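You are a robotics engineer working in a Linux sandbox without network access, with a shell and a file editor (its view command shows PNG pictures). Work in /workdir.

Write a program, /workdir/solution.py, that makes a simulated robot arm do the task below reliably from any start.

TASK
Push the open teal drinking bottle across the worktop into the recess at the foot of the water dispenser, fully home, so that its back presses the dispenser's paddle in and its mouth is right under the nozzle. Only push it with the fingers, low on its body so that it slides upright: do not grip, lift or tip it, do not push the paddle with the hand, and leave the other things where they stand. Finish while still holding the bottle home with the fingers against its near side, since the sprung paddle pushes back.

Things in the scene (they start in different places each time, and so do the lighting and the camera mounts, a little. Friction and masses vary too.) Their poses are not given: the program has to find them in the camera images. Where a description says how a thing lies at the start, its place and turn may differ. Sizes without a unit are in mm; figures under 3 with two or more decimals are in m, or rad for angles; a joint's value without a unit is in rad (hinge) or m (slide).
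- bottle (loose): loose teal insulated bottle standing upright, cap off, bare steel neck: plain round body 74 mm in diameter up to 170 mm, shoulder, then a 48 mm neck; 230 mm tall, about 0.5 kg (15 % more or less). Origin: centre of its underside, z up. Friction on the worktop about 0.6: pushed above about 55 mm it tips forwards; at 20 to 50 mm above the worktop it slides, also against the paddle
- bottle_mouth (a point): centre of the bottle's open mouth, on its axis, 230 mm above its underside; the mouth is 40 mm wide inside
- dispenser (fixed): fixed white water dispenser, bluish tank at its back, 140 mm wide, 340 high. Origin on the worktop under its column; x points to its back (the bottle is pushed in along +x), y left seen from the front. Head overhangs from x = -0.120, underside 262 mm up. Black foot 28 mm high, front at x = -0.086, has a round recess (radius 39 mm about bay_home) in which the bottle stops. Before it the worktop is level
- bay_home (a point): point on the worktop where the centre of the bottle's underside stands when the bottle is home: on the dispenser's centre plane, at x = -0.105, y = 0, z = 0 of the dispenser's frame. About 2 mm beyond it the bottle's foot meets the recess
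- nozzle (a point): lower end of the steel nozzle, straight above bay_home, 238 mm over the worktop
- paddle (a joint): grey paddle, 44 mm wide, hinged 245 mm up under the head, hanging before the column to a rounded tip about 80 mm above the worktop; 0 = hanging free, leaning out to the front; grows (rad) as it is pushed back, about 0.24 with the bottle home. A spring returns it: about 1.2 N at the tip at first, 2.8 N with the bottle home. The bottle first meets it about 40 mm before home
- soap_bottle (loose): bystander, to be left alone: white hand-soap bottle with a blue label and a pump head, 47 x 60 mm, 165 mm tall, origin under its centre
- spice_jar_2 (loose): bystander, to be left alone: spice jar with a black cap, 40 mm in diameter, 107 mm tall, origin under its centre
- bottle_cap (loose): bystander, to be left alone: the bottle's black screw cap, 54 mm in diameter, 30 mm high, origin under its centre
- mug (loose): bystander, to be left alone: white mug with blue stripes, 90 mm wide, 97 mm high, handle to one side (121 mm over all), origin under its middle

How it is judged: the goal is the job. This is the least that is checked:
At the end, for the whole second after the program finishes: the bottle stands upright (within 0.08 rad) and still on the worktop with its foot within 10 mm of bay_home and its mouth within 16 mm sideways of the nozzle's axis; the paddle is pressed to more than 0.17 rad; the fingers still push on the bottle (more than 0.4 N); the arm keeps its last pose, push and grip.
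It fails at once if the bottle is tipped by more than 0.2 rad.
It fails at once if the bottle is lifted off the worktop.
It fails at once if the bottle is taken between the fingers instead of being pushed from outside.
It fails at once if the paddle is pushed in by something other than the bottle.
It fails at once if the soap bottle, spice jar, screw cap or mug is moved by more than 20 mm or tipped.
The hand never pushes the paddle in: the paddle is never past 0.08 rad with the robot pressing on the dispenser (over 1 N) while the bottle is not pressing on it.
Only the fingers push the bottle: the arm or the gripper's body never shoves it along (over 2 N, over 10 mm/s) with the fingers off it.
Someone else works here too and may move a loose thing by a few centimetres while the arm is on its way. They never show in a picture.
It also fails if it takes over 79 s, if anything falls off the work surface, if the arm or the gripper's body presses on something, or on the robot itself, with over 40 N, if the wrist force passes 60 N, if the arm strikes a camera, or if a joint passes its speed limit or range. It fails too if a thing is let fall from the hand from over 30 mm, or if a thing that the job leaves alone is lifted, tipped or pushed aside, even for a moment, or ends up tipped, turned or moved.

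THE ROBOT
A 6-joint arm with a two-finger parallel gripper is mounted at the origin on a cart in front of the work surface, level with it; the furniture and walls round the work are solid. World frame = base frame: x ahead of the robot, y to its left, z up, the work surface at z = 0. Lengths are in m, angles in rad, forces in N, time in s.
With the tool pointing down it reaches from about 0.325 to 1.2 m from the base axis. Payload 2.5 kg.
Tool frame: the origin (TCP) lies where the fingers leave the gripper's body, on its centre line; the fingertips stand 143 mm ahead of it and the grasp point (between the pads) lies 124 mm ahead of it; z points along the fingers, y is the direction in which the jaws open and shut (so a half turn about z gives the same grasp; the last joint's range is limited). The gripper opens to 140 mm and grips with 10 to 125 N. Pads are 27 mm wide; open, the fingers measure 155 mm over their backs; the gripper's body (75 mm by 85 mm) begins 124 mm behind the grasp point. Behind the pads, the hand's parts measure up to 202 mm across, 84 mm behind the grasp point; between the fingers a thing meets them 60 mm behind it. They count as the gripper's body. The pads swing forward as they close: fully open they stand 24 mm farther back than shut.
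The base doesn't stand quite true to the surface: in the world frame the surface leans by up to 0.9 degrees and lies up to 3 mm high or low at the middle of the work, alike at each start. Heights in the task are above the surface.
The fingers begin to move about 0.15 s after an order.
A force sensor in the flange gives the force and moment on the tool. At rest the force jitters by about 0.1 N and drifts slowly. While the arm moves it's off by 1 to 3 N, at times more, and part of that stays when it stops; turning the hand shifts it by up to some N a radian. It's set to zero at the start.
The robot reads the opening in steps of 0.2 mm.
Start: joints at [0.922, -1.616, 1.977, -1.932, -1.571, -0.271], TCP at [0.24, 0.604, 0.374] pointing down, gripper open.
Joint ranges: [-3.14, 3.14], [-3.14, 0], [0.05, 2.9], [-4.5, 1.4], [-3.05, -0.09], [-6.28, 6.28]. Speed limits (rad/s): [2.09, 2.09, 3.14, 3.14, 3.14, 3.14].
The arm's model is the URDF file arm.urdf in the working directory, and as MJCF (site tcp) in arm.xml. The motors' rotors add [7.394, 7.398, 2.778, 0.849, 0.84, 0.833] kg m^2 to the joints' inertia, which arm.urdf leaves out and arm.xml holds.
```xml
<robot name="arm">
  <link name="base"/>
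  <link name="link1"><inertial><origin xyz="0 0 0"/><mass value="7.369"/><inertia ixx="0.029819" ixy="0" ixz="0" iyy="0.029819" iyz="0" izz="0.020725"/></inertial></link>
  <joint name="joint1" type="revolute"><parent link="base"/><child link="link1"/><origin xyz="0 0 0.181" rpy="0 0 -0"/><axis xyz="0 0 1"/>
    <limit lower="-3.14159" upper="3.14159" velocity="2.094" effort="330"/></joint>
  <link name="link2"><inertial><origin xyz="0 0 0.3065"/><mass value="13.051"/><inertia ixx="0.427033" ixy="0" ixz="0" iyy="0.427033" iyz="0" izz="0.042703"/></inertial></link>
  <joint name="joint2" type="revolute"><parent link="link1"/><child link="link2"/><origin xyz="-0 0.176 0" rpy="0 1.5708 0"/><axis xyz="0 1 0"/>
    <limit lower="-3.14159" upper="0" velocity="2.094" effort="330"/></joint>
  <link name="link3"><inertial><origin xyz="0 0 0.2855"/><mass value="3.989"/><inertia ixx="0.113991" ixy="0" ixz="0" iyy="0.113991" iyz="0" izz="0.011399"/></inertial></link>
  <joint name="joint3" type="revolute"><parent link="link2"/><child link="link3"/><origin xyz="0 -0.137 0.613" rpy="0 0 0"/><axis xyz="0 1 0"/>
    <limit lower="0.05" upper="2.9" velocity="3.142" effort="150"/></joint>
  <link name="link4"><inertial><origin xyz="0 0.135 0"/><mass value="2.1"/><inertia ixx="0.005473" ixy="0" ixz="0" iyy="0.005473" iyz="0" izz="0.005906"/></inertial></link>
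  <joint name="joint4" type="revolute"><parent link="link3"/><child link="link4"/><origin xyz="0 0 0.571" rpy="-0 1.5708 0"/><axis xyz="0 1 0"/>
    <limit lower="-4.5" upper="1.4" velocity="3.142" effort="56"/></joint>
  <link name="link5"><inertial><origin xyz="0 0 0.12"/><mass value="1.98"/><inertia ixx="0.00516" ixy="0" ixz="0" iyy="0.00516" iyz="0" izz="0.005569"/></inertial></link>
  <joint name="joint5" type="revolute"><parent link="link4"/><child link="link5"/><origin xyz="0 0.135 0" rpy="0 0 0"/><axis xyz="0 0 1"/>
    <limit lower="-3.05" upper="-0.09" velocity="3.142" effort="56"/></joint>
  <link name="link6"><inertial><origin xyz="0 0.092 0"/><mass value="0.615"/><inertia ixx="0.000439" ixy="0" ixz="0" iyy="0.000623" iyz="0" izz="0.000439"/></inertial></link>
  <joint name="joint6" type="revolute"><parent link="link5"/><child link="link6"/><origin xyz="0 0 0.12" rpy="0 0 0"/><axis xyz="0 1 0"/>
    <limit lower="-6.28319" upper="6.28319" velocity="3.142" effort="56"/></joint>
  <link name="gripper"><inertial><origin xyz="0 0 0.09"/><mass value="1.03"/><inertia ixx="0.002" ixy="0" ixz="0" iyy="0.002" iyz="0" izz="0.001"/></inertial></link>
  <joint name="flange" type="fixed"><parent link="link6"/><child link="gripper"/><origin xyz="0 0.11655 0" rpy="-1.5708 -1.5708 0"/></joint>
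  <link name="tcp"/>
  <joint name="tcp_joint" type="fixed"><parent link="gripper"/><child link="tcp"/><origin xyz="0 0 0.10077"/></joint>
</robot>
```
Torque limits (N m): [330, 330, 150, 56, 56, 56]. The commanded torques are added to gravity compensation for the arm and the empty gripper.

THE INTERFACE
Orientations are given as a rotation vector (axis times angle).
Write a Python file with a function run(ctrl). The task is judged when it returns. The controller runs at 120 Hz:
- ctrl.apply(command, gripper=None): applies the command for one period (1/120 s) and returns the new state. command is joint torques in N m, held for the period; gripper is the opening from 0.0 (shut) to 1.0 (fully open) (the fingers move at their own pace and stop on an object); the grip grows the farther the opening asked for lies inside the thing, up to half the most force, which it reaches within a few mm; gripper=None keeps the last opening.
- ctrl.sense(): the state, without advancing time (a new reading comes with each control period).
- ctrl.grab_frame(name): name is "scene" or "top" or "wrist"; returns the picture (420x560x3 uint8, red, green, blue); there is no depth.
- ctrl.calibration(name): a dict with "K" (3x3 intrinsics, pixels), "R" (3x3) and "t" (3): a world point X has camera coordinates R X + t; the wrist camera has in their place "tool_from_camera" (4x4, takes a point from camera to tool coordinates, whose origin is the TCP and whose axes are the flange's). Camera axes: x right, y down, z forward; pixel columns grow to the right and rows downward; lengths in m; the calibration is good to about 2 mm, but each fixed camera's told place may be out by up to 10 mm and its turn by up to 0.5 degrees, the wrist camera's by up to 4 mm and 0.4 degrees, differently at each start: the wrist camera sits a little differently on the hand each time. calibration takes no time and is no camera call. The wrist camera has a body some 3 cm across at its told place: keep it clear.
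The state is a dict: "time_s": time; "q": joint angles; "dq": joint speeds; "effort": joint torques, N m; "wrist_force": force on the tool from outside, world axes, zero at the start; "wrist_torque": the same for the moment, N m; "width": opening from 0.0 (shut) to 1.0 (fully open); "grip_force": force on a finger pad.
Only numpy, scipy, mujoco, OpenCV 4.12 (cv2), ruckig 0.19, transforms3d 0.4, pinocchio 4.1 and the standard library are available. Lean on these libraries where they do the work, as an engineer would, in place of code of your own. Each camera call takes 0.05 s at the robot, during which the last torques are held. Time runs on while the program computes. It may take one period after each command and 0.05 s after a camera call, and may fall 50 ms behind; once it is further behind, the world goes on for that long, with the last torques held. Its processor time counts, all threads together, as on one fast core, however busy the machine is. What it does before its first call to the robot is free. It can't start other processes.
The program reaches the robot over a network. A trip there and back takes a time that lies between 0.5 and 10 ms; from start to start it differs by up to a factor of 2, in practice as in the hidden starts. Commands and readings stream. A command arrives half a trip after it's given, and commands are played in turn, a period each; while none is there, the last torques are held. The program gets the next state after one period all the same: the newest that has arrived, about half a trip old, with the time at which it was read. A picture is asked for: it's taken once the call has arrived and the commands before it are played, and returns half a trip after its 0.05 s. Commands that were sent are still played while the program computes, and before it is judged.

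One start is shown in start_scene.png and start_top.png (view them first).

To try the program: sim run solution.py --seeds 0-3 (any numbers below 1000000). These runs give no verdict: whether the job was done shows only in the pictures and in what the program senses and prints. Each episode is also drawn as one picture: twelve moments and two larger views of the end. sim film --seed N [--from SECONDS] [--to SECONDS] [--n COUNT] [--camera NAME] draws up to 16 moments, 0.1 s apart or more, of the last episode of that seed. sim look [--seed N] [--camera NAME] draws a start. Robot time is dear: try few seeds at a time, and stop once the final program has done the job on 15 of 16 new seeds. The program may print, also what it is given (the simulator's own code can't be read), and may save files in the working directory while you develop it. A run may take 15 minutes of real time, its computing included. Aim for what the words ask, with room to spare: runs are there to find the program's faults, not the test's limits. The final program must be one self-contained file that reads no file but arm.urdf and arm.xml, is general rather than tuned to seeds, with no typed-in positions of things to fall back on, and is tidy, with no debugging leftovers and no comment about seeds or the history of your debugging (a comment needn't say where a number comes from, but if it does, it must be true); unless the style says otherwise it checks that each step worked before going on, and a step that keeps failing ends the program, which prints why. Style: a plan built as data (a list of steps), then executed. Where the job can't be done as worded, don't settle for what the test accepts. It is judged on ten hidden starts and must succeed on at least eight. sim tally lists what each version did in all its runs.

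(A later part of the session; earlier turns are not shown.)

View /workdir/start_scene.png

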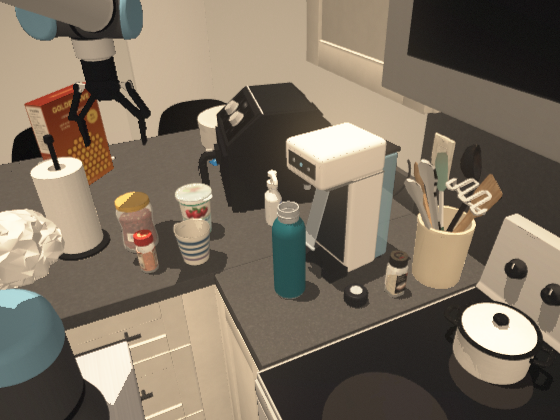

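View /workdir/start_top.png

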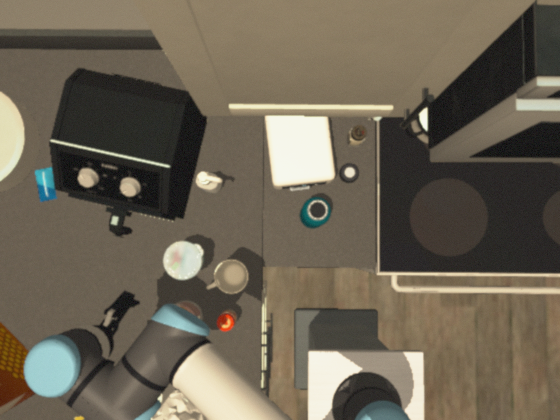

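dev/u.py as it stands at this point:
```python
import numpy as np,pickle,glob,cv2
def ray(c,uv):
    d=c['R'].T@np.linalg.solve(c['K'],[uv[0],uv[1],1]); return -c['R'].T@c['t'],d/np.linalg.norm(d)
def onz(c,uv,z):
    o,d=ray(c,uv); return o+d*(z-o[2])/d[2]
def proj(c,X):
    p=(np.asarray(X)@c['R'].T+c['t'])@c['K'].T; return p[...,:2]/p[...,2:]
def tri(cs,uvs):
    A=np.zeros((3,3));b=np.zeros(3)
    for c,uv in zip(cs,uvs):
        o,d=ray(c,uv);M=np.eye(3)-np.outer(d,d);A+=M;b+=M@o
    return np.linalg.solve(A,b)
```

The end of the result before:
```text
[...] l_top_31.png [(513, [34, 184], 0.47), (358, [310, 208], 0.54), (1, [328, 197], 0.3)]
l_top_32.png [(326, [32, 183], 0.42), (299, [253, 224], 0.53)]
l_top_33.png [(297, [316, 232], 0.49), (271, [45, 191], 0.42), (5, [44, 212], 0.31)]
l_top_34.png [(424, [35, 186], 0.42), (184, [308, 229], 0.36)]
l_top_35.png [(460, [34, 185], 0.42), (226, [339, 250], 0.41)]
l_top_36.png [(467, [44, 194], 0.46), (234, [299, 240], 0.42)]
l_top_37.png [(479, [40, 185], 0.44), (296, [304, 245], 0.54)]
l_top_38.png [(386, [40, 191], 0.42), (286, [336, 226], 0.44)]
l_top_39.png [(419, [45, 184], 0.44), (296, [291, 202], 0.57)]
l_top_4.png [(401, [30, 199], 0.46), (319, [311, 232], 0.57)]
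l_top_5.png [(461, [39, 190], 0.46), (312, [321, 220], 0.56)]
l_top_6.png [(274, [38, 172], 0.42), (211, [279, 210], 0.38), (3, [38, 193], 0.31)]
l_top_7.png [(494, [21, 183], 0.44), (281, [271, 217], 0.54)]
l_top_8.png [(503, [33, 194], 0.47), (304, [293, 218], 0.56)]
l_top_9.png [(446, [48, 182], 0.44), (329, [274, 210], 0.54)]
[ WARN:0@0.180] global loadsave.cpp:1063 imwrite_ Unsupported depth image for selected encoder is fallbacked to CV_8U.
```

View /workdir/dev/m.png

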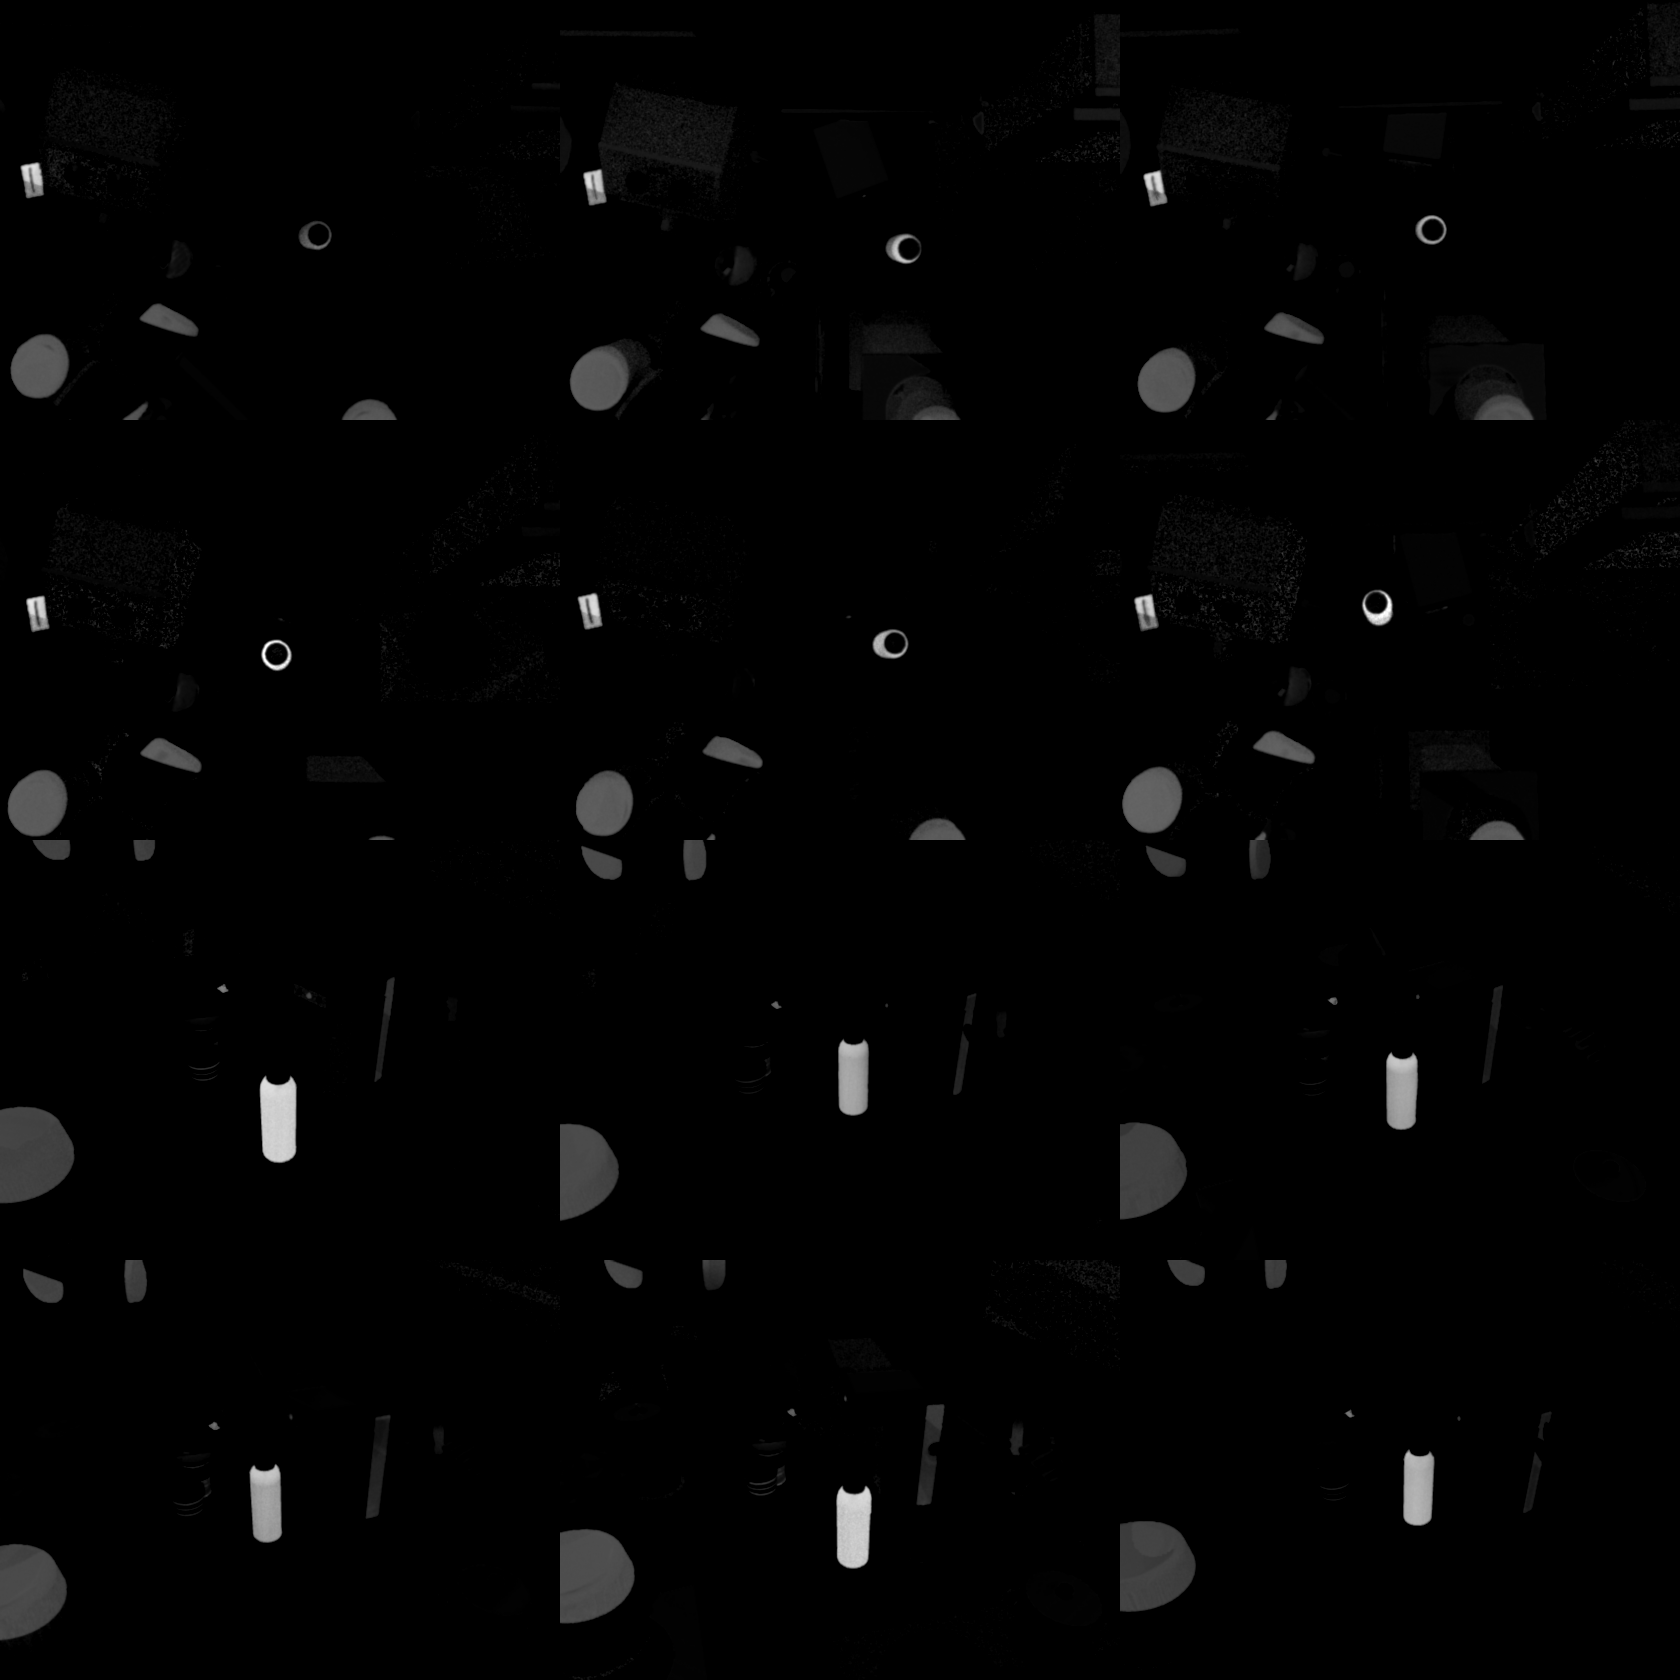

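```bash
cd /workdir; cat > dev/p1.py <<'E'
import sys; sys.path.insert(0,'/workdir/dev')
import pickle,time
E
cat dev/arm.py >> dev/p1.py; cat >> dev/p1.py <<'E'
class Arm:
    def __init__(s,ctrl):
        s.c=ctrl; s.k=Kin(); s.s=ctrl.sense(); s.q=s.s['q'].copy(); s.v=np.zeros(6); s.I=np.zeros(6); s.log=[]; s.frames=[]; s.g=1.0
        p,R=s.k.fk(s.q); s.pose=np.r_[p+R@TIP,np.arctan2(R[1,0],R[0,0]),0]
    def tick(s,q):
        v=(q-s.q)/DT; a=(v-s.v)/DT; e=s.q-s.s['q']; 
        w=20; M=s.k.mass(q); s.I+=e*DT
        tau=M@(np.clip(a,-8,8)+w*w*e+2*.85*w*(s.v-s.s['dq'])+w*w*4*s.I)
        s.log.append(np.r_[s.s['time_s'],s.q,s.s['q'],s.v,s.s['dq'],tau,s.s['wrist_force'],s.s['width']])
        s.q,s.v=q,v; s.s=s.c.apply(tau,s.g)
    def hold(s,t):
        for _ in range(int(t/DT)): s.tick(s.q)
    def move(s,pose,T):
        a=s.pose; b=np.array(pose,float); n=int(T/DT)
        for i in range(1,n+1):
            u=i/n; s.pose=a+(b-a)*u**3*(10-15*u+6*u*u); s.tick(s.k.ik(s.pose,s.q))
    def snap(s,names=('wrist',)):
        s.hold(.4)
        for n in names:
            q0=s.s['q'].copy(); im=s.c.grab_frame(n); s.s=s.c.sense(); c=dict(s.c.calibration(n))
            if n=='wrist':
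                p,R=s.k.fk(q0); T=c['tool_from_camera']; Rc=R@T[:3,:3]; c['R']=Rc.T; c['t']=-Rc.T@(p+R@T[:3,3])
            s.frames.append(dict(name=n,im=im,cal=c,q=q0,q1=s.s['q'],pose=s.pose.copy(),t=s.s['time_s'])); s.hold(.1)
def run(ctrl):
    A=Arm(ctrl); A.snap(('scene','top')); A.g=0.0; r=np.radians
    A.move(A.pose+[0.03,0,.14,0,0],1.2)
    A.move([.42,.25,.36,0,r(20)],2); A.snap()
    A.move([.46,.2,.32,0,r(45)],1.2); A.snap(('wrist','top','scene'))
    A.move([.46,.3,.32,-.3,r(45)],1.2); A.snap()
    A.move([.46,.13,.32,.2,r(40)],1.4); A.snap()
    A.move([.42,.2,.28,0,r(40)],1.2); A.snap()
    f=[f for f in A.frames if f['name']=='scene'][-1]; im=f['im'].astype(float); c=f['cal']
    m=((np.minimum(im[...,1],im[...,2]*1.15)-im[...,0])/(im[...,1:].max(2)+12)>.28).astype(np.uint8)
    n,l,st,ce=cv2.connectedComponentsWithStats(m); i=1+np.argmax(st[1:,4])
    d=c['R'].T@np.linalg.solve(c['K'],[*ce[i],1]); o=-c['R'].T@c['t']; b=o+d*(.093-o[2])/d[2]; print(b)
    A.move([b[0]-.09,b[1],.2,0,r(17)],1.2); A.snap()
    A.move([b[0]-.09,b[1],.04,0,r(17)],1.5); A.snap()
    A.move([b[0]-.062,b[1],.04,0,r(17)],1.5); A.snap(('wrist','scene','top'))
    A.move([b[0]-.062,b[1],.04,0,r(23)],1.0); A.snap(('wrist','scene'))
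    pickle.dump((A.frames,np.array(A.log)),open(f'/workdir/dev/d1_{time.time():.2f}.pkl','wb'))
E
sim run dev/p1.py --seeds 1-1; cd dev; python -c "
from u import *
F,L=pickle.load(open(sorted(glob.glob('d1_*'))[-1],'rb'))
ims=[f['im'][...,::-1] for f in F[2:]]; print([(f['name'],np.abs(f['q']-f['q1']).max().round(5)) for f in F])
ims+=[ims[0]*0]*(16-len(ims))
cv2.imwrite('m.png',np.vstack([np.hstack(ims[i:i+4]) for i in range(0,16,4)]))
np.set_printoptions(precision=2,suppress=True,linewidth=200)
for l in L[::24]: print(round(l[0],2),(l[1:7]-l[7:13])*1e3,l[13:19],l[25:31],l[31:35])
"
```

View /workdir/dev/m.png

```text
seed 1: ran (21.15 s)
  peaks (forces smoothed over 0.04 s; joint_speed as a share of its limit): {'wrist_N': 3.98, 'joint_speed': 0.83}
  printed:
    [0.56642524 0.18129743 0.093     ]
seed 1 drawn, picture: /workdir/pics/film_3_1.png
1 run
[('scene', np.float64(8e-05)), ('top', np.float64(0.00014)), ('wrist', np.float64(0.00012)), ('wrist', np.float64(0.00011)), ('top', np.float64(0.0001)), ('scene', np.float64(0.00013)), ('wrist', np.float64(5e-05)), ('wrist', np.float64(7e-05)), ('wrist', np.float64(0.00014)), ('wrist', np.float64(0.00013)), ('wrist', np.float64(9e-05)), ('wrist', np.float64(8e-05)), ('scene', np.float64(0.00017)), ('top', np.float64(0.00015)), ('wrist', np.float64(0.00016)), ('scene', np.float64(0.0001))]
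0.0 [0. 0. 0. 0. 0. 0.] [0. 0. 0. 0. 0. 0.] [ 0.16 -0.09  0.35  0.03 -0.07 -0.05] [0. 0. 0. 1.]
0.2 [ 0.02  0.02  0.    0.01 -0.01  0.01] [0. 0. 0. 0. 0. 0.] [ 0.72 -0.45 -0.1  -0.02 -0.05 -0.  ] [-0.17 -0.13 -0.22  1.  ]
0.45 [-0.1  -0.06 -0.07  0.    0.05  0.01] [0. 0. 0. 0. 0. 0.] [-0.72 -1.75 -1.07 -0.06  0.08 -0.  ] [-0.07  0.11  0.38  1.  ]
0.71 [-0.02  0.01  0.03  0.02 -0.05 -0.03] [0. 0. 0. 0. 0. 0.] [ 10.52 -93.76  28.85  -6.26   0.03  -0.06] [-0.05  0.04 -0.04  1.  ]
0.91 [ 0.02  0.01 -0.22  0.46  0.03 -0.03] [-0.02 -0.03 -0.09  0.12 -0.   -0.02] [-1.5  -3.64 -4.5   0.68 -0.02 -0.17] [-0.24  0.85 -2.13  0.93]
1.11 [-0.   -0.01 -0.15  0.31  0.01 -0.03] [-0.05 -0.07 -0.25  0.32 -0.   -0.05] [-1.49 -3.43 -4.7   0.59 -0.03 -0.11] [-0.9   0.54 -1.82  0.57]
1.31 [ 0.01 -0.01  0.05  0.11  0.01  0.04] [-0.06 -0.06 -0.34  0.4  -0.   -0.06] [-1.27  1.1  -0.99  0.15 -0.03  0.04] [-0.52  0.71  1.04  0.22]
1.51 [ 0.05  0.03  0.21 -0.22  0.04  0.05] [-0.05 -0.02 -0.29  0.31 -0.   -0.05] [ 1.87  2.88  3.19 -0.27  0.05  0.05] [-0.11  0.41  0.66  0.  ]
1.71 [ 0.03  0.06  0.21 -0.44 -0.02  0.05] [-0.02 -0.   -0.12  0.12 -0.   -0.02] [ 1.41  2.57  4.81 -0.43 -0.03  0.13] [-0.22 -0.27  0.09  0.  ]
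1.91 [-0.03  0.01 -0.06 -0.22 -0.01 -0.01] [-0. -0. -0.  0. -0. -0.] [-0.6  -1.32 -0.49 -0.03  0.03 -0.07] [-0.11  0.09 -0.26  0.  ]
2.11 [-0.19 -0.21  0.15 -0.09  0.05  0.17] [-0.07 -0.08  0.08 -0.04  0.01  0.07] [-5.58 -8.38  2.85 -0.29 -0.05  0.63] [-0.62  1.48 -0.6   0.  ]
2.31 [-0.25 -0.23  0.29 -0.17  0.07  0.3 ] [-0.22 -0.25  0.26 -0.13  0.03  0.23] [ -8.17 -10.94   3.33  -0.44  -0.04   0.83] [0.4  1.34 0.78 0.  ]
2.51 [-0.17 -0.19  0.28 -0.08  0.07  0.2 ] [-0.4  -0.43  0.42 -0.22  0.03  0.39] [ -8.45 -10.1    2.8   -0.31  -0.1    0.76] [-1.89  1.67  0.51  0.  ]
2.71 [-0.1   0.02  0.09 -0.01  0.02  0.11] [-0.55 -0.53  0.48 -0.25 -0.01  0.48] [-7.58 -4.65  1.24 -0.15 -0.27  0.45] [-2.51 -2.77  0.19  0.  ]
2.91 [-0.07  0.1  -0.08  0.09 -0.07 -0.06] [-0.62 -0.52  0.44 -0.24 -0.08  0.49] [-4.32  0.84 -0.74 -0.15 -0.25  0.13] [-5.15 -2.39 -1.    0.  ]
3.11 [ 0.11  0.2  -0.28  0.06 -0.08 -0.12] [-0.58 -0.41  0.33 -0.22 -0.13  0.43] [ 1.1   6.5  -1.59 -0.05 -0.06 -0.07] [-6.13 -3.07 -1.37  0.  ]
3.31 [ 0.24  0.19 -0.34  0.07 -0.1  -0.19] [-0.44 -0.24  0.21 -0.18 -0.14  0.33] [ 6.12  6.79 -1.66  0.04  0.14 -0.33] [-8.86 -0.44 -1.95  0.  ]
3.51 [ 0.28  0.11 -0.24  0.1  -0.03 -0.23] [-0.25 -0.11  0.11 -0.12 -0.1   0.2 ] [ 7.54  4.39 -1.62  0.13  0.3  -0.48] [-10.43  -0.73  -1.25   0.  ]
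3.71 [ 0.17  0.03 -0.11  0.1   0.01 -0.2 ] [-0.08 -0.03  0.03 -0.04 -0.03  0.07] [ 5.45  1.62 -1.23  0.18  0.28 -0.42] [-9.51 -0.39 -2.23  0.  ]
3.91 [-0.02 -0.04 -0.03  0.02  0.02 -0.04] [-0. -0.  0.  0.  0. -0.] [-0.36  0.01  0.11 -0.   -0.03 -0.02] [-10.26   0.33  -1.65   0.  ]
4.11 [-0.   -0.01  0.07  0.02 -0.01  0.05] [0. 0. 0. 0. 0. 0.] [ 0.12 -0.37  0.   -0.06  0.01  0.05] [-9.7   0.46 -1.78  0.  ]
4.36 [-0.06 -0.05 -0.01  0.02  0.08 -0.12] [0. 0. 0. 0. 0. 0.] [-0.9  -0.54 -0.45 -0.01  0.1  -0.15] [-10.03   0.52  -1.79   0.  ]
4.56 [-0.02 -0.08  0.16 -0.26 -0.05  0.02] [-0.01 -0.03  0.05 -0.08 -0.01 -0.01] [-1.58 -5.75  4.18 -1.2  -0.2  -0.22] [-9.75  0.63 -1.38  0.  ]
4.76 [-0.1  -0.23  0.47 -0.86 -0.07 -0.14] [-0.07 -0.17  0.3  -0.5  -0.06 -0.09] [-3.22 -7.36  7.09 -2.23 -0.2  -0.44] [-9.48 -0.23 -0.89  0.  ]
4.96 [-0.14 -0.01  0.2  -0.58  0.08 -0.15] [-0.14 -0.26  0.52 -0.9  -0.05 -0.19] [-4.31 -1.1   4.35 -1.58  0.15 -0.37] [-11.52  -1.09  -1.96   0.  ]
5.16 [-0.07  0.17 -0.21  0.06  0.15  0.02] [-0.2  -0.2   0.53 -1.    0.02 -0.23] [-2.18  5.83 -1.63 -0.02  0.34  0.01] [-11.21  -1.28  -2.95   0.  ]
5.36 [ 0.2   0.17 -0.46  0.83 -0.01  0.21] [-0.15 -0.07  0.32 -0.66  0.06 -0.15] [ 3.86  4.03 -6.24  1.72  0.02  0.46] [-11.22  -1.25  -4.21   0.  ]
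5.56 [ 0.24  0.02 -0.35  0.92 -0.12  0.2 ] [-0.03 -0.01  0.06 -0.12  0.01 -0.03] [ 3.99  0.66 -4.44  1.44 -0.17  0.35] [-10.48  -0.33  -4.48   0.  ]
5.76 [ 0.01 -0.04  0.11 -0.01  0.01 -0.01] [0. 0. 0. 0. 0. 0.] [ 0.19  0.06 -0.25 -0.04 -0.01  0.05] [-11.32   0.09  -4.26   0.  ]
5.96 [-0.02  0.    0.08 -0.09 -0.03  0.01] [0. 0. 0. 0. 0. 0.] [ 0.68 -0.66 -0.57 -0.05 -0.01 -0.02] [-11.26  -0.01  -3.84   0.  ]
6.27 [-0.01  0.03 -0.05  0.03  0.14  0.05] [0. 0. 0. 0. 0. 0.] [-0.19  1.46 -0.23  0.12  0.15 -0.01] [-11.46   0.07  -3.98   0.  ]
6.52 [ 0.01 -0.04  0.03 -0.07 -0.12 -0.04] [0. 0. 0. 0. 0. 0.] [ 0.41 -0.31  0.18 -0.04 -0.02  0.04] [-11.58  -0.21  -3.96   0.  ]
6.72 [ 0.88  0.46 -0.12 -0.22 -0.85  0.9 ] [ 0.37  0.21 -0.06 -0.11 -0.36  0.36] [26.56 17.1  -2.69 -0.66 -2.45  2.66] [-11.76  -2.44  -3.93   0.  ]
6.92 [ 0.49  0.54 -0.06  0.08 -0.65  0.84] [ 0.82  0.52 -0.19 -0.12 -0.82  0.89] [12.04 13.67 -3.23  0.63 -1.43  2.01] [-12.65  -0.25  -4.73   0.  ]
7.12 [-0.38 -0.08  0.09  0.49  0.31  0.05] [ 0.8   0.58 -0.31  0.15 -0.81  1.07] [-6.7   0.85 -1.47  1.31  0.58  0.29] [-12.99   2.36  -3.32   0.  ]
7.32 [-0.56 -0.53  0.19  0.2   0.7  -0.68] [ 0.48  0.41 -0.28  0.3  -0.49  0.83] [-11.43  -9.06   2.32   0.13   1.15  -1.29] [-12.72   0.87  -4.25   0.  ]
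7.52 [-0.45 -0.44  0.13 -0.32  0.46 -0.95] [ 0.16  0.15 -0.12  0.15 -0.16  0.33] [ -9.24 -10.48   3.48  -0.9    0.84  -1.95] [-12.69   2.41  -3.88   0.  ]
7.72 [-0.08 -0.02 -0.06 -0.2   0.14 -0.31] [ 0.  0. -0.  0. -0.  0.] [ 0.17  0.23 -0.11 -0.    0.03  0.  ] [-12.18   1.55  -3.98   0.  ]
7.92 [ 0.05  0.06 -0.13  0.06 -0.06  0.12] [0. 0. 0. 0. 0. 0.] [ 0.65 -0.12  0.27  0.03 -0.01  0.05] [-12.41   1.46  -4.38   0.  ]
8.18 [ 0.05  0.04  0.04  0.06 -0.08  0.08] [0. 0. 0. 0. 0. 0.] [-0.61  0.3   0.41  0.12 -0.01  0.02] [-12.25   1.72  -4.06   0.  ]
8.38 [-0.15 -0.21  0.06 -0.13  0.2  -0.3 ] [-0.05 -0.05  0.03 -0.04  0.05 -0.1 ] [ -7.88 -10.61   2.19  -0.75   0.9   -1.61] [-12.42   2.27  -3.66   0.  ]
8.57 [-0.64 -0.48  0.34 -0.35  0.8  -1.08] [-0.38 -0.33  0.21 -0.2   0.4  -0.66] [-20.13 -18.61   3.97  -0.68   2.04  -3.13] [-11.71   3.46  -4.88   0.  ]
8.78 [-1.03 -0.36  0.25  0.33  1.21 -0.98] [-0.92 -0.68  0.33 -0.12  0.94 -1.27] [-31.55 -16.48   0.97   1.41   2.95  -2.82] [-11.56   1.99  -4.37   0.  ]
8.98 [-1.15  0.06  0.03  0.99  1.07 -0.44] [-1.54 -0.9   0.25  0.43  1.48 -1.67] [-32.47  -2.62  -2.06   3.3    2.3   -1.91] [-12.14  -0.4   -4.48   0.  ]
9.18 [ 0.09  0.76 -0.31  0.51 -0.49  0.25] [-1.66 -0.74  0.05  0.98  1.44 -1.71] [ 5.73 17.48 -3.09  1.49 -1.2   0.27] [-9.81 -0.8  -3.76  0.  ]
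9.38 [ 1.92  0.52 -0.38 -0.76 -1.75  1.44] [-0.93 -0.31 -0.05  0.76  0.71 -1.07] [38.11 15.91 -0.29 -2.21 -2.8   3.3 ] [-10.24  -3.19  -3.81   0.  ]
9.57 [ 1.34 -0.05  0.04 -0.87 -1.14  1.43] [-0.15 -0.04 -0.01  0.13  0.1  -0.18] [22.9   5.42  1.17 -1.84 -1.39  2.41] [-9.16 -1.27 -3.07  0.  ]
9.78 [-0.19 -0.17 -0.06  0.13  0.04 -0.15] [0. 0. 0. 0. 0. 0.] [-0.54  0.26  0.44  0.03  0.01 -0.  ] [-9.48 -0.83 -3.44  0.  ]
9.98 [-0.14 -0.1  -0.03  0.08  0.08 -0.18] [0. 0. 0. 0. 0. 0.] [ 0.62 -0.57 -0.3   0.05  0.01 -0.04] [-9.48 -0.73 -3.69  0.  ]
10.22 [-0.02 -0.03 -0.09  0.03  0.05 -0.01] [0. 0. 0. 0. 0. 0.] [-0.65  0.62 -0.12 -0.05 -0.    0.06] [-9.35 -1.03 -3.73  0.  ]
10.42 [ 0.55  0.07  0.12 -0.43 -0.48  0.79] [ 0.24  0.02  0.05 -0.19 -0.19  0.3 ] [21.45  1.04  2.22 -1.35 -1.43  2.32] [-9.06 -2.12 -2.89  0.  ]
10.62 [ 0.71  0.3   0.05 -0.6  -0.73  0.82] [ 0.7   0.12  0.12 -0.49 -0.56  0.81] [24.35  7.54  0.56 -1.28 -1.85  2.19] [-8.12 -2.51 -4.52  0.  ]
10.82 [ 0.05  0.37 -0.11 -0.07 -0.28  0.16] [ 0.99  0.29  0.1  -0.57 -0.82  1.03] [ 5.56  9.22 -0.86  0.08 -0.77  0.47] [-10.91   0.18  -3.1    0.  ]
11.02 [-0.71 -0.11 -0.06  0.49  0.55 -0.64] [ 0.79  0.3   0.04 -0.37 -0.67  0.8 ] [-16.51  -1.74  -1.09   0.94   1.09  -1.32] [-11.48  -0.71  -3.46   0.  ]
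11.22 [-0.78 -0.48  0.01  0.56  0.8  -0.9 ] [ 0.3   0.13  0.01 -0.12 -0.26  0.31] [-19.25  -8.    -1.     0.71   1.46  -1.82] [-10.97   0.2   -3.68   0.  ]
11.42 [-0.13 -0.17 -0.01  0.15  0.31 -0.33] [ 0.  0.  0. -0. -0.  0.] [-0.18  0.5  -0.26 -0.05 -0.02  0.01] [-10.29  -0.4   -3.79   0.  ]
11.62 [ 0.22  0.06  0.01 -0.06 -0.13  0.13] [0. 0. 0. 0. 0. 0.] [-0.04 -0.23  0.07 -0.02 -0.02  0.03] [-10.47  -0.69  -3.7    0.  ]
11.88 [-0.05  0.16  0.08  0.09  0.04 -0.05] [0. 0. 0. 0. 0. 0.] [-0.87  1.92  1.23  0.26  0.13 -0.14] [-10.6   -0.48  -3.68   0.  ]
12.08 [-0.03  0.06 -0.1   0.12  0.04 -0.  ] [-0.03  0.04 -0.02  0.04  0.02 -0.02] [-5.64  8.61 -1.8   0.69  0.33 -0.33] [-10.71  -0.67  -3.88   0.  ]
12.28 [-0.19  0.34 -0.14  0.27  0.15 -0.08] [-0.15  0.24 -0.13  0.22  0.12 -0.1 ] [-6.56 15.34 -2.82  1.04  0.32 -0.32] [-11.69  -0.14  -3.35   0.  ]
12.48 [ 0.05  0.24 -0.02  0.12 -0.01 -0.03] [-0.19  0.48 -0.24  0.35  0.14 -0.14] [-0.48 11.96 -2.08  0.55 -0.07 -0.06] [-12.1    0.24  -2.     0.  ]
12.68 [ 0.16 -0.18  0.2  -0.12 -0.13  0.08] [-0.14  0.53 -0.27  0.33  0.08 -0.11] [ 2.78 -2.34  0.87 -0.22 -0.26  0.13] [-10.33  -0.38  -0.83   0.  ]
12.88 [ 0.13 -0.45  0.23 -0.29 -0.06  0.1 ] [-0.06  0.33 -0.18  0.2   0.03 -0.06] [  3.99 -13.26   2.99  -0.63  -0.06   0.18] [-8.56 -0.49 -1.37  0.  ]
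13.08 [ 0.   -0.32  0.03 -0.25 -0.04  0.04] [-0.01  0.06 -0.03  0.04  0.   -0.01] [  2.83 -10.32   2.23  -0.5   -0.11   0.11] [-9.44  0.2  -1.26  0.  ]
13.28 [-0.02  0.17 -0.17  0.02  0.01  0.  ] [0. 0. 0. 0. 0. 0.] [-0.07 -0.23 -0.83 -0.07  0.   -0.01] [-9.76 -0.12 -0.8   0.  ]
13.48 [-0.01  0.08 -0.06  0.03  0.01  0.01] [0. 0. 0. 0. 0. 0.] [-0.16 -0.28 -0.1  -0.08  0.01 -0.03] [-9.78 -0.37 -1.02  0.  ]
13.73 [-0.   -0.   -0.02 -0.03  0.   -0.09] [0. 0. 0. 0. 0. 0.] [ 0.94 -0.13 -0.03 -0.1   0.04 -0.06] [-9.83 -0.06 -0.96  0.  ]
13.93 [-0.04  0.11  0.17 -0.27  0.    0.02] [ 0.    0.04  0.06 -0.1   0.    0.  ] [-0.42  4.64  3.24 -0.66 -0.05  0.02] [-9.79 -0.04 -0.39  0.  ]
14.13 [-0.02  0.1   0.11 -0.4   0.01  0.03] [-0.    0.14  0.17 -0.3   0.   -0.  ] [-0.12  7.28  3.23 -0.89  0.06  0.04] [-9.51 -0.3  -0.18  0.  ]
14.33 [ 0.02  0.11  0.05 -0.36  0.01 -0.  ] [ 0.    0.25  0.24 -0.5   0.    0.  ] [-0.37  7.47  1.42 -0.91  0.01 -0.01] [-10.19  -0.55  -0.02   0.  ]
14.53 [ 0.01  0.06 -0.04 -0.09 -0.02  0.  ] [ 0.    0.35  0.24 -0.59  0.    0.  ] [-0.27  4.33  0.14 -0.39 -0.02  0.  ] [-10.06   0.47  -1.57   0.  ]
14.73 [ 0.03 -0.12 -0.11  0.21 -0.02  0.03] [ 0.    0.35  0.18 -0.52  0.    0.  ] [ 0.99 -3.55 -1.76  0.22  0.03 -0.03] [-10.36  -0.18  -1.42   0.  ]
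14.93 [-0.02 -0.27 -0.14  0.5   0.    0.03] [-0.    0.21  0.09 -0.29  0.   -0.  ] [ 0.95 -8.58 -2.28  0.83 -0.    0.02] [-10.02  -0.33  -1.58   0.  ]
15.13 [-0.02 -0.1  -0.09  0.43 -0.02 -0.03] [ 0.    0.03  0.01 -0.05  0.    0.  ] [ 0.76 -6.42 -1.24  0.55  0.04  0.07] [-9.7  -0.69 -1.14  0.  ]
15.33 [-0.02  0.05  0.05 -0.01  0.01  0.  ] [0. 0. 0. 0. 0. 0.] [ 0.46 -0.28  0.15 -0.02 -0.01  0.03] [-9.59 -0.58 -1.11  0.  ]
15.53 [ 0.03  0.03 -0.   -0.05  0.    0.03] [0. 0. 0. 0. 0. 0.] [ 0.47 -0.36  0.23 -0.03  0.05  0.01] [-9.64 -0.58 -1.05  0.  ]
15.78 [ 0.02 -0.01 -0.06 -0.01 -0.04  0.01] [0. 0. 0. 0. 0. 0.] [ 0.43  0.11  0.05 -0.01 -0.02  0.02] [-9.88 -0.53 -1.2   0.  ]
15.98 [ 0.02  0.08  0.02 -0.03  0.   -0.03] [-0.    0.02 -0.01 -0.01  0.   -0.  ] [ 0.02  0.65 -0.44 -0.07 -0.01  0.03] [-10.   -0.4  -1.    0. ]
16.18 [-0.02  0.01 -0.01 -0.03  0.01 -0.01] [-0.    0.05 -0.03 -0.01  0.   -0.  ] [-0.41  1.29 -0.3  -0.05  0.02  0.03] [-10.39   0.05  -1.09   0.  ]
16.38 [ 0.   -0.01  0.01  0.01 -0.03  0.01] [-0.    0.07 -0.05 -0.02  0.   -0.  ] [ 0.08  0.71 -0.14 -0.03 -0.01  0.03] [-9.87 -0.34 -1.34  0.  ]
16.58 [-0.03  0.02  0.02  0.01 -0.01 -0.01] [-0.    0.07 -0.05 -0.02  0.   -0.  ] [ 0.16 -0.2   0.37 -0.01  0.03  0.02] [-10.13  -0.34  -1.54   0.  ]
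16.78 [-0.03 -0.01  0.02  0.02  0.03  0.02] [-0.    0.06 -0.04 -0.01  0.   -0.  ] [ 0.21 -0.45  0.37  0.03  0.07  0.01] [-10.07  -0.14  -1.39   0.  ]
16.98 [ 0.02 -0.09  0.04 -0.02 -0.01  0.01] [-0.    0.03 -0.02 -0.01  0.   -0.  ] [-0.25 -1.94  0.41  0.04 -0.04  0.02] [-10.2  -0.5  -0.9   0. ]
17.18 [ 0.04 -0.02 -0.    0.04  0.02 -0.01] [-0.  0. -0. -0.  0. -0.] [-0.25 -0.76  0.02  0.05 -0.01 -0.01] [-10.09  -0.13  -1.29   0.  ]
17.38 [ 0.02  0.05 -0.02 -0.01 -0.01 -0.01] [0. 0. 0. 0. 0. 0.] [ 0.38  0.55  0.06  0.05  0.01 -0.09] [-10.     0.28  -1.37   0.  ]
17.58 [-0.03  0.02 -0.03  0.01  0.02 -0.01] [0. 0. 0. 0. 0. 0.] [ 0.4  -1.01  0.28  0.01  0.06  0.02] [-9.7  -0.2  -1.26  0.  ]
17.89 [ 0.09 -0.03 -0.04  0.09  0.03 -0.02] [0. 0. 0. 0. 0. 0.] [ 1.26  0.26 -0.62  0.12  0.13 -0.05] [-10.01   0.07  -0.94   0.  ]
18.15 [-0.02 -0.02  0.03 -0.04 -0.03 -0.1 ] [0. 0. 0. 0. 0. 0.] [ 0.15  0.21 -0.09 -0.05  0.04 -0.02] [-9.99 -0.11 -1.37  0.  ]
18.35 [ 0.01  0.03  0.1  -0.33  0.05  0.05] [ 0.   -0.    0.05 -0.13 -0.    0.  ] [ 0.57  0.49  2.37 -0.94 -0.06 -0.03] [-9.35 -0.23 -0.92  0.  ]
18.55 [-0.06  0.02  0.07 -0.3  -0.04  0.06] [ 0.    0.01  0.12 -0.31 -0.    0.  ] [-0.37  0.57  1.08 -0.71 -0.    0.01] [-10.04  -0.19  -0.95   0.  ]
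18.75 [-0.02  0.05 -0.07  0.11  0.02 -0.04] [ 0.    0.02  0.12 -0.32 -0.    0.  ] [-0.44  0.73 -0.83  0.24  0.05 -0.04] [-9.93 -0.59 -1.04  0.  ]
18.95 [-0.04 -0.05 -0.14  0.43  0.03  0.04] [ 0.    0.02  0.05 -0.15 -0.    0.  ] [-0.27 -1.28 -1.58  0.89  0.03  0.03] [-9.71 -0.51 -2.01  0.  ]
19.15 [ 0.01 -0.04  0.01  0.17  0.   -0.01] [0. 0. 0. 0. 0. 0.] [-0.02  0.04  0.35 -0.03 -0.01 -0.02] [-9.9  -0.82 -1.93  0.  ]
19.35 [ 0.05  0.    0.01 -0.03  0.04 -0.02] [0. 0. 0. 0. 0. 0.] [0.73 0.13 0.34 0.13 0.05 0.09] [-9.84 -0.53 -1.75  0.  ]
19.6 [-0.01 -0.2  -0.01 -0.05 -0.07 -0.04] [0. 0. 0. 0. 0. 0.] [ 0.01 -3.34 -0.82 -0.16 -0.08 -0.09] [-9.93 -0.7  -1.39  0.  ]
```

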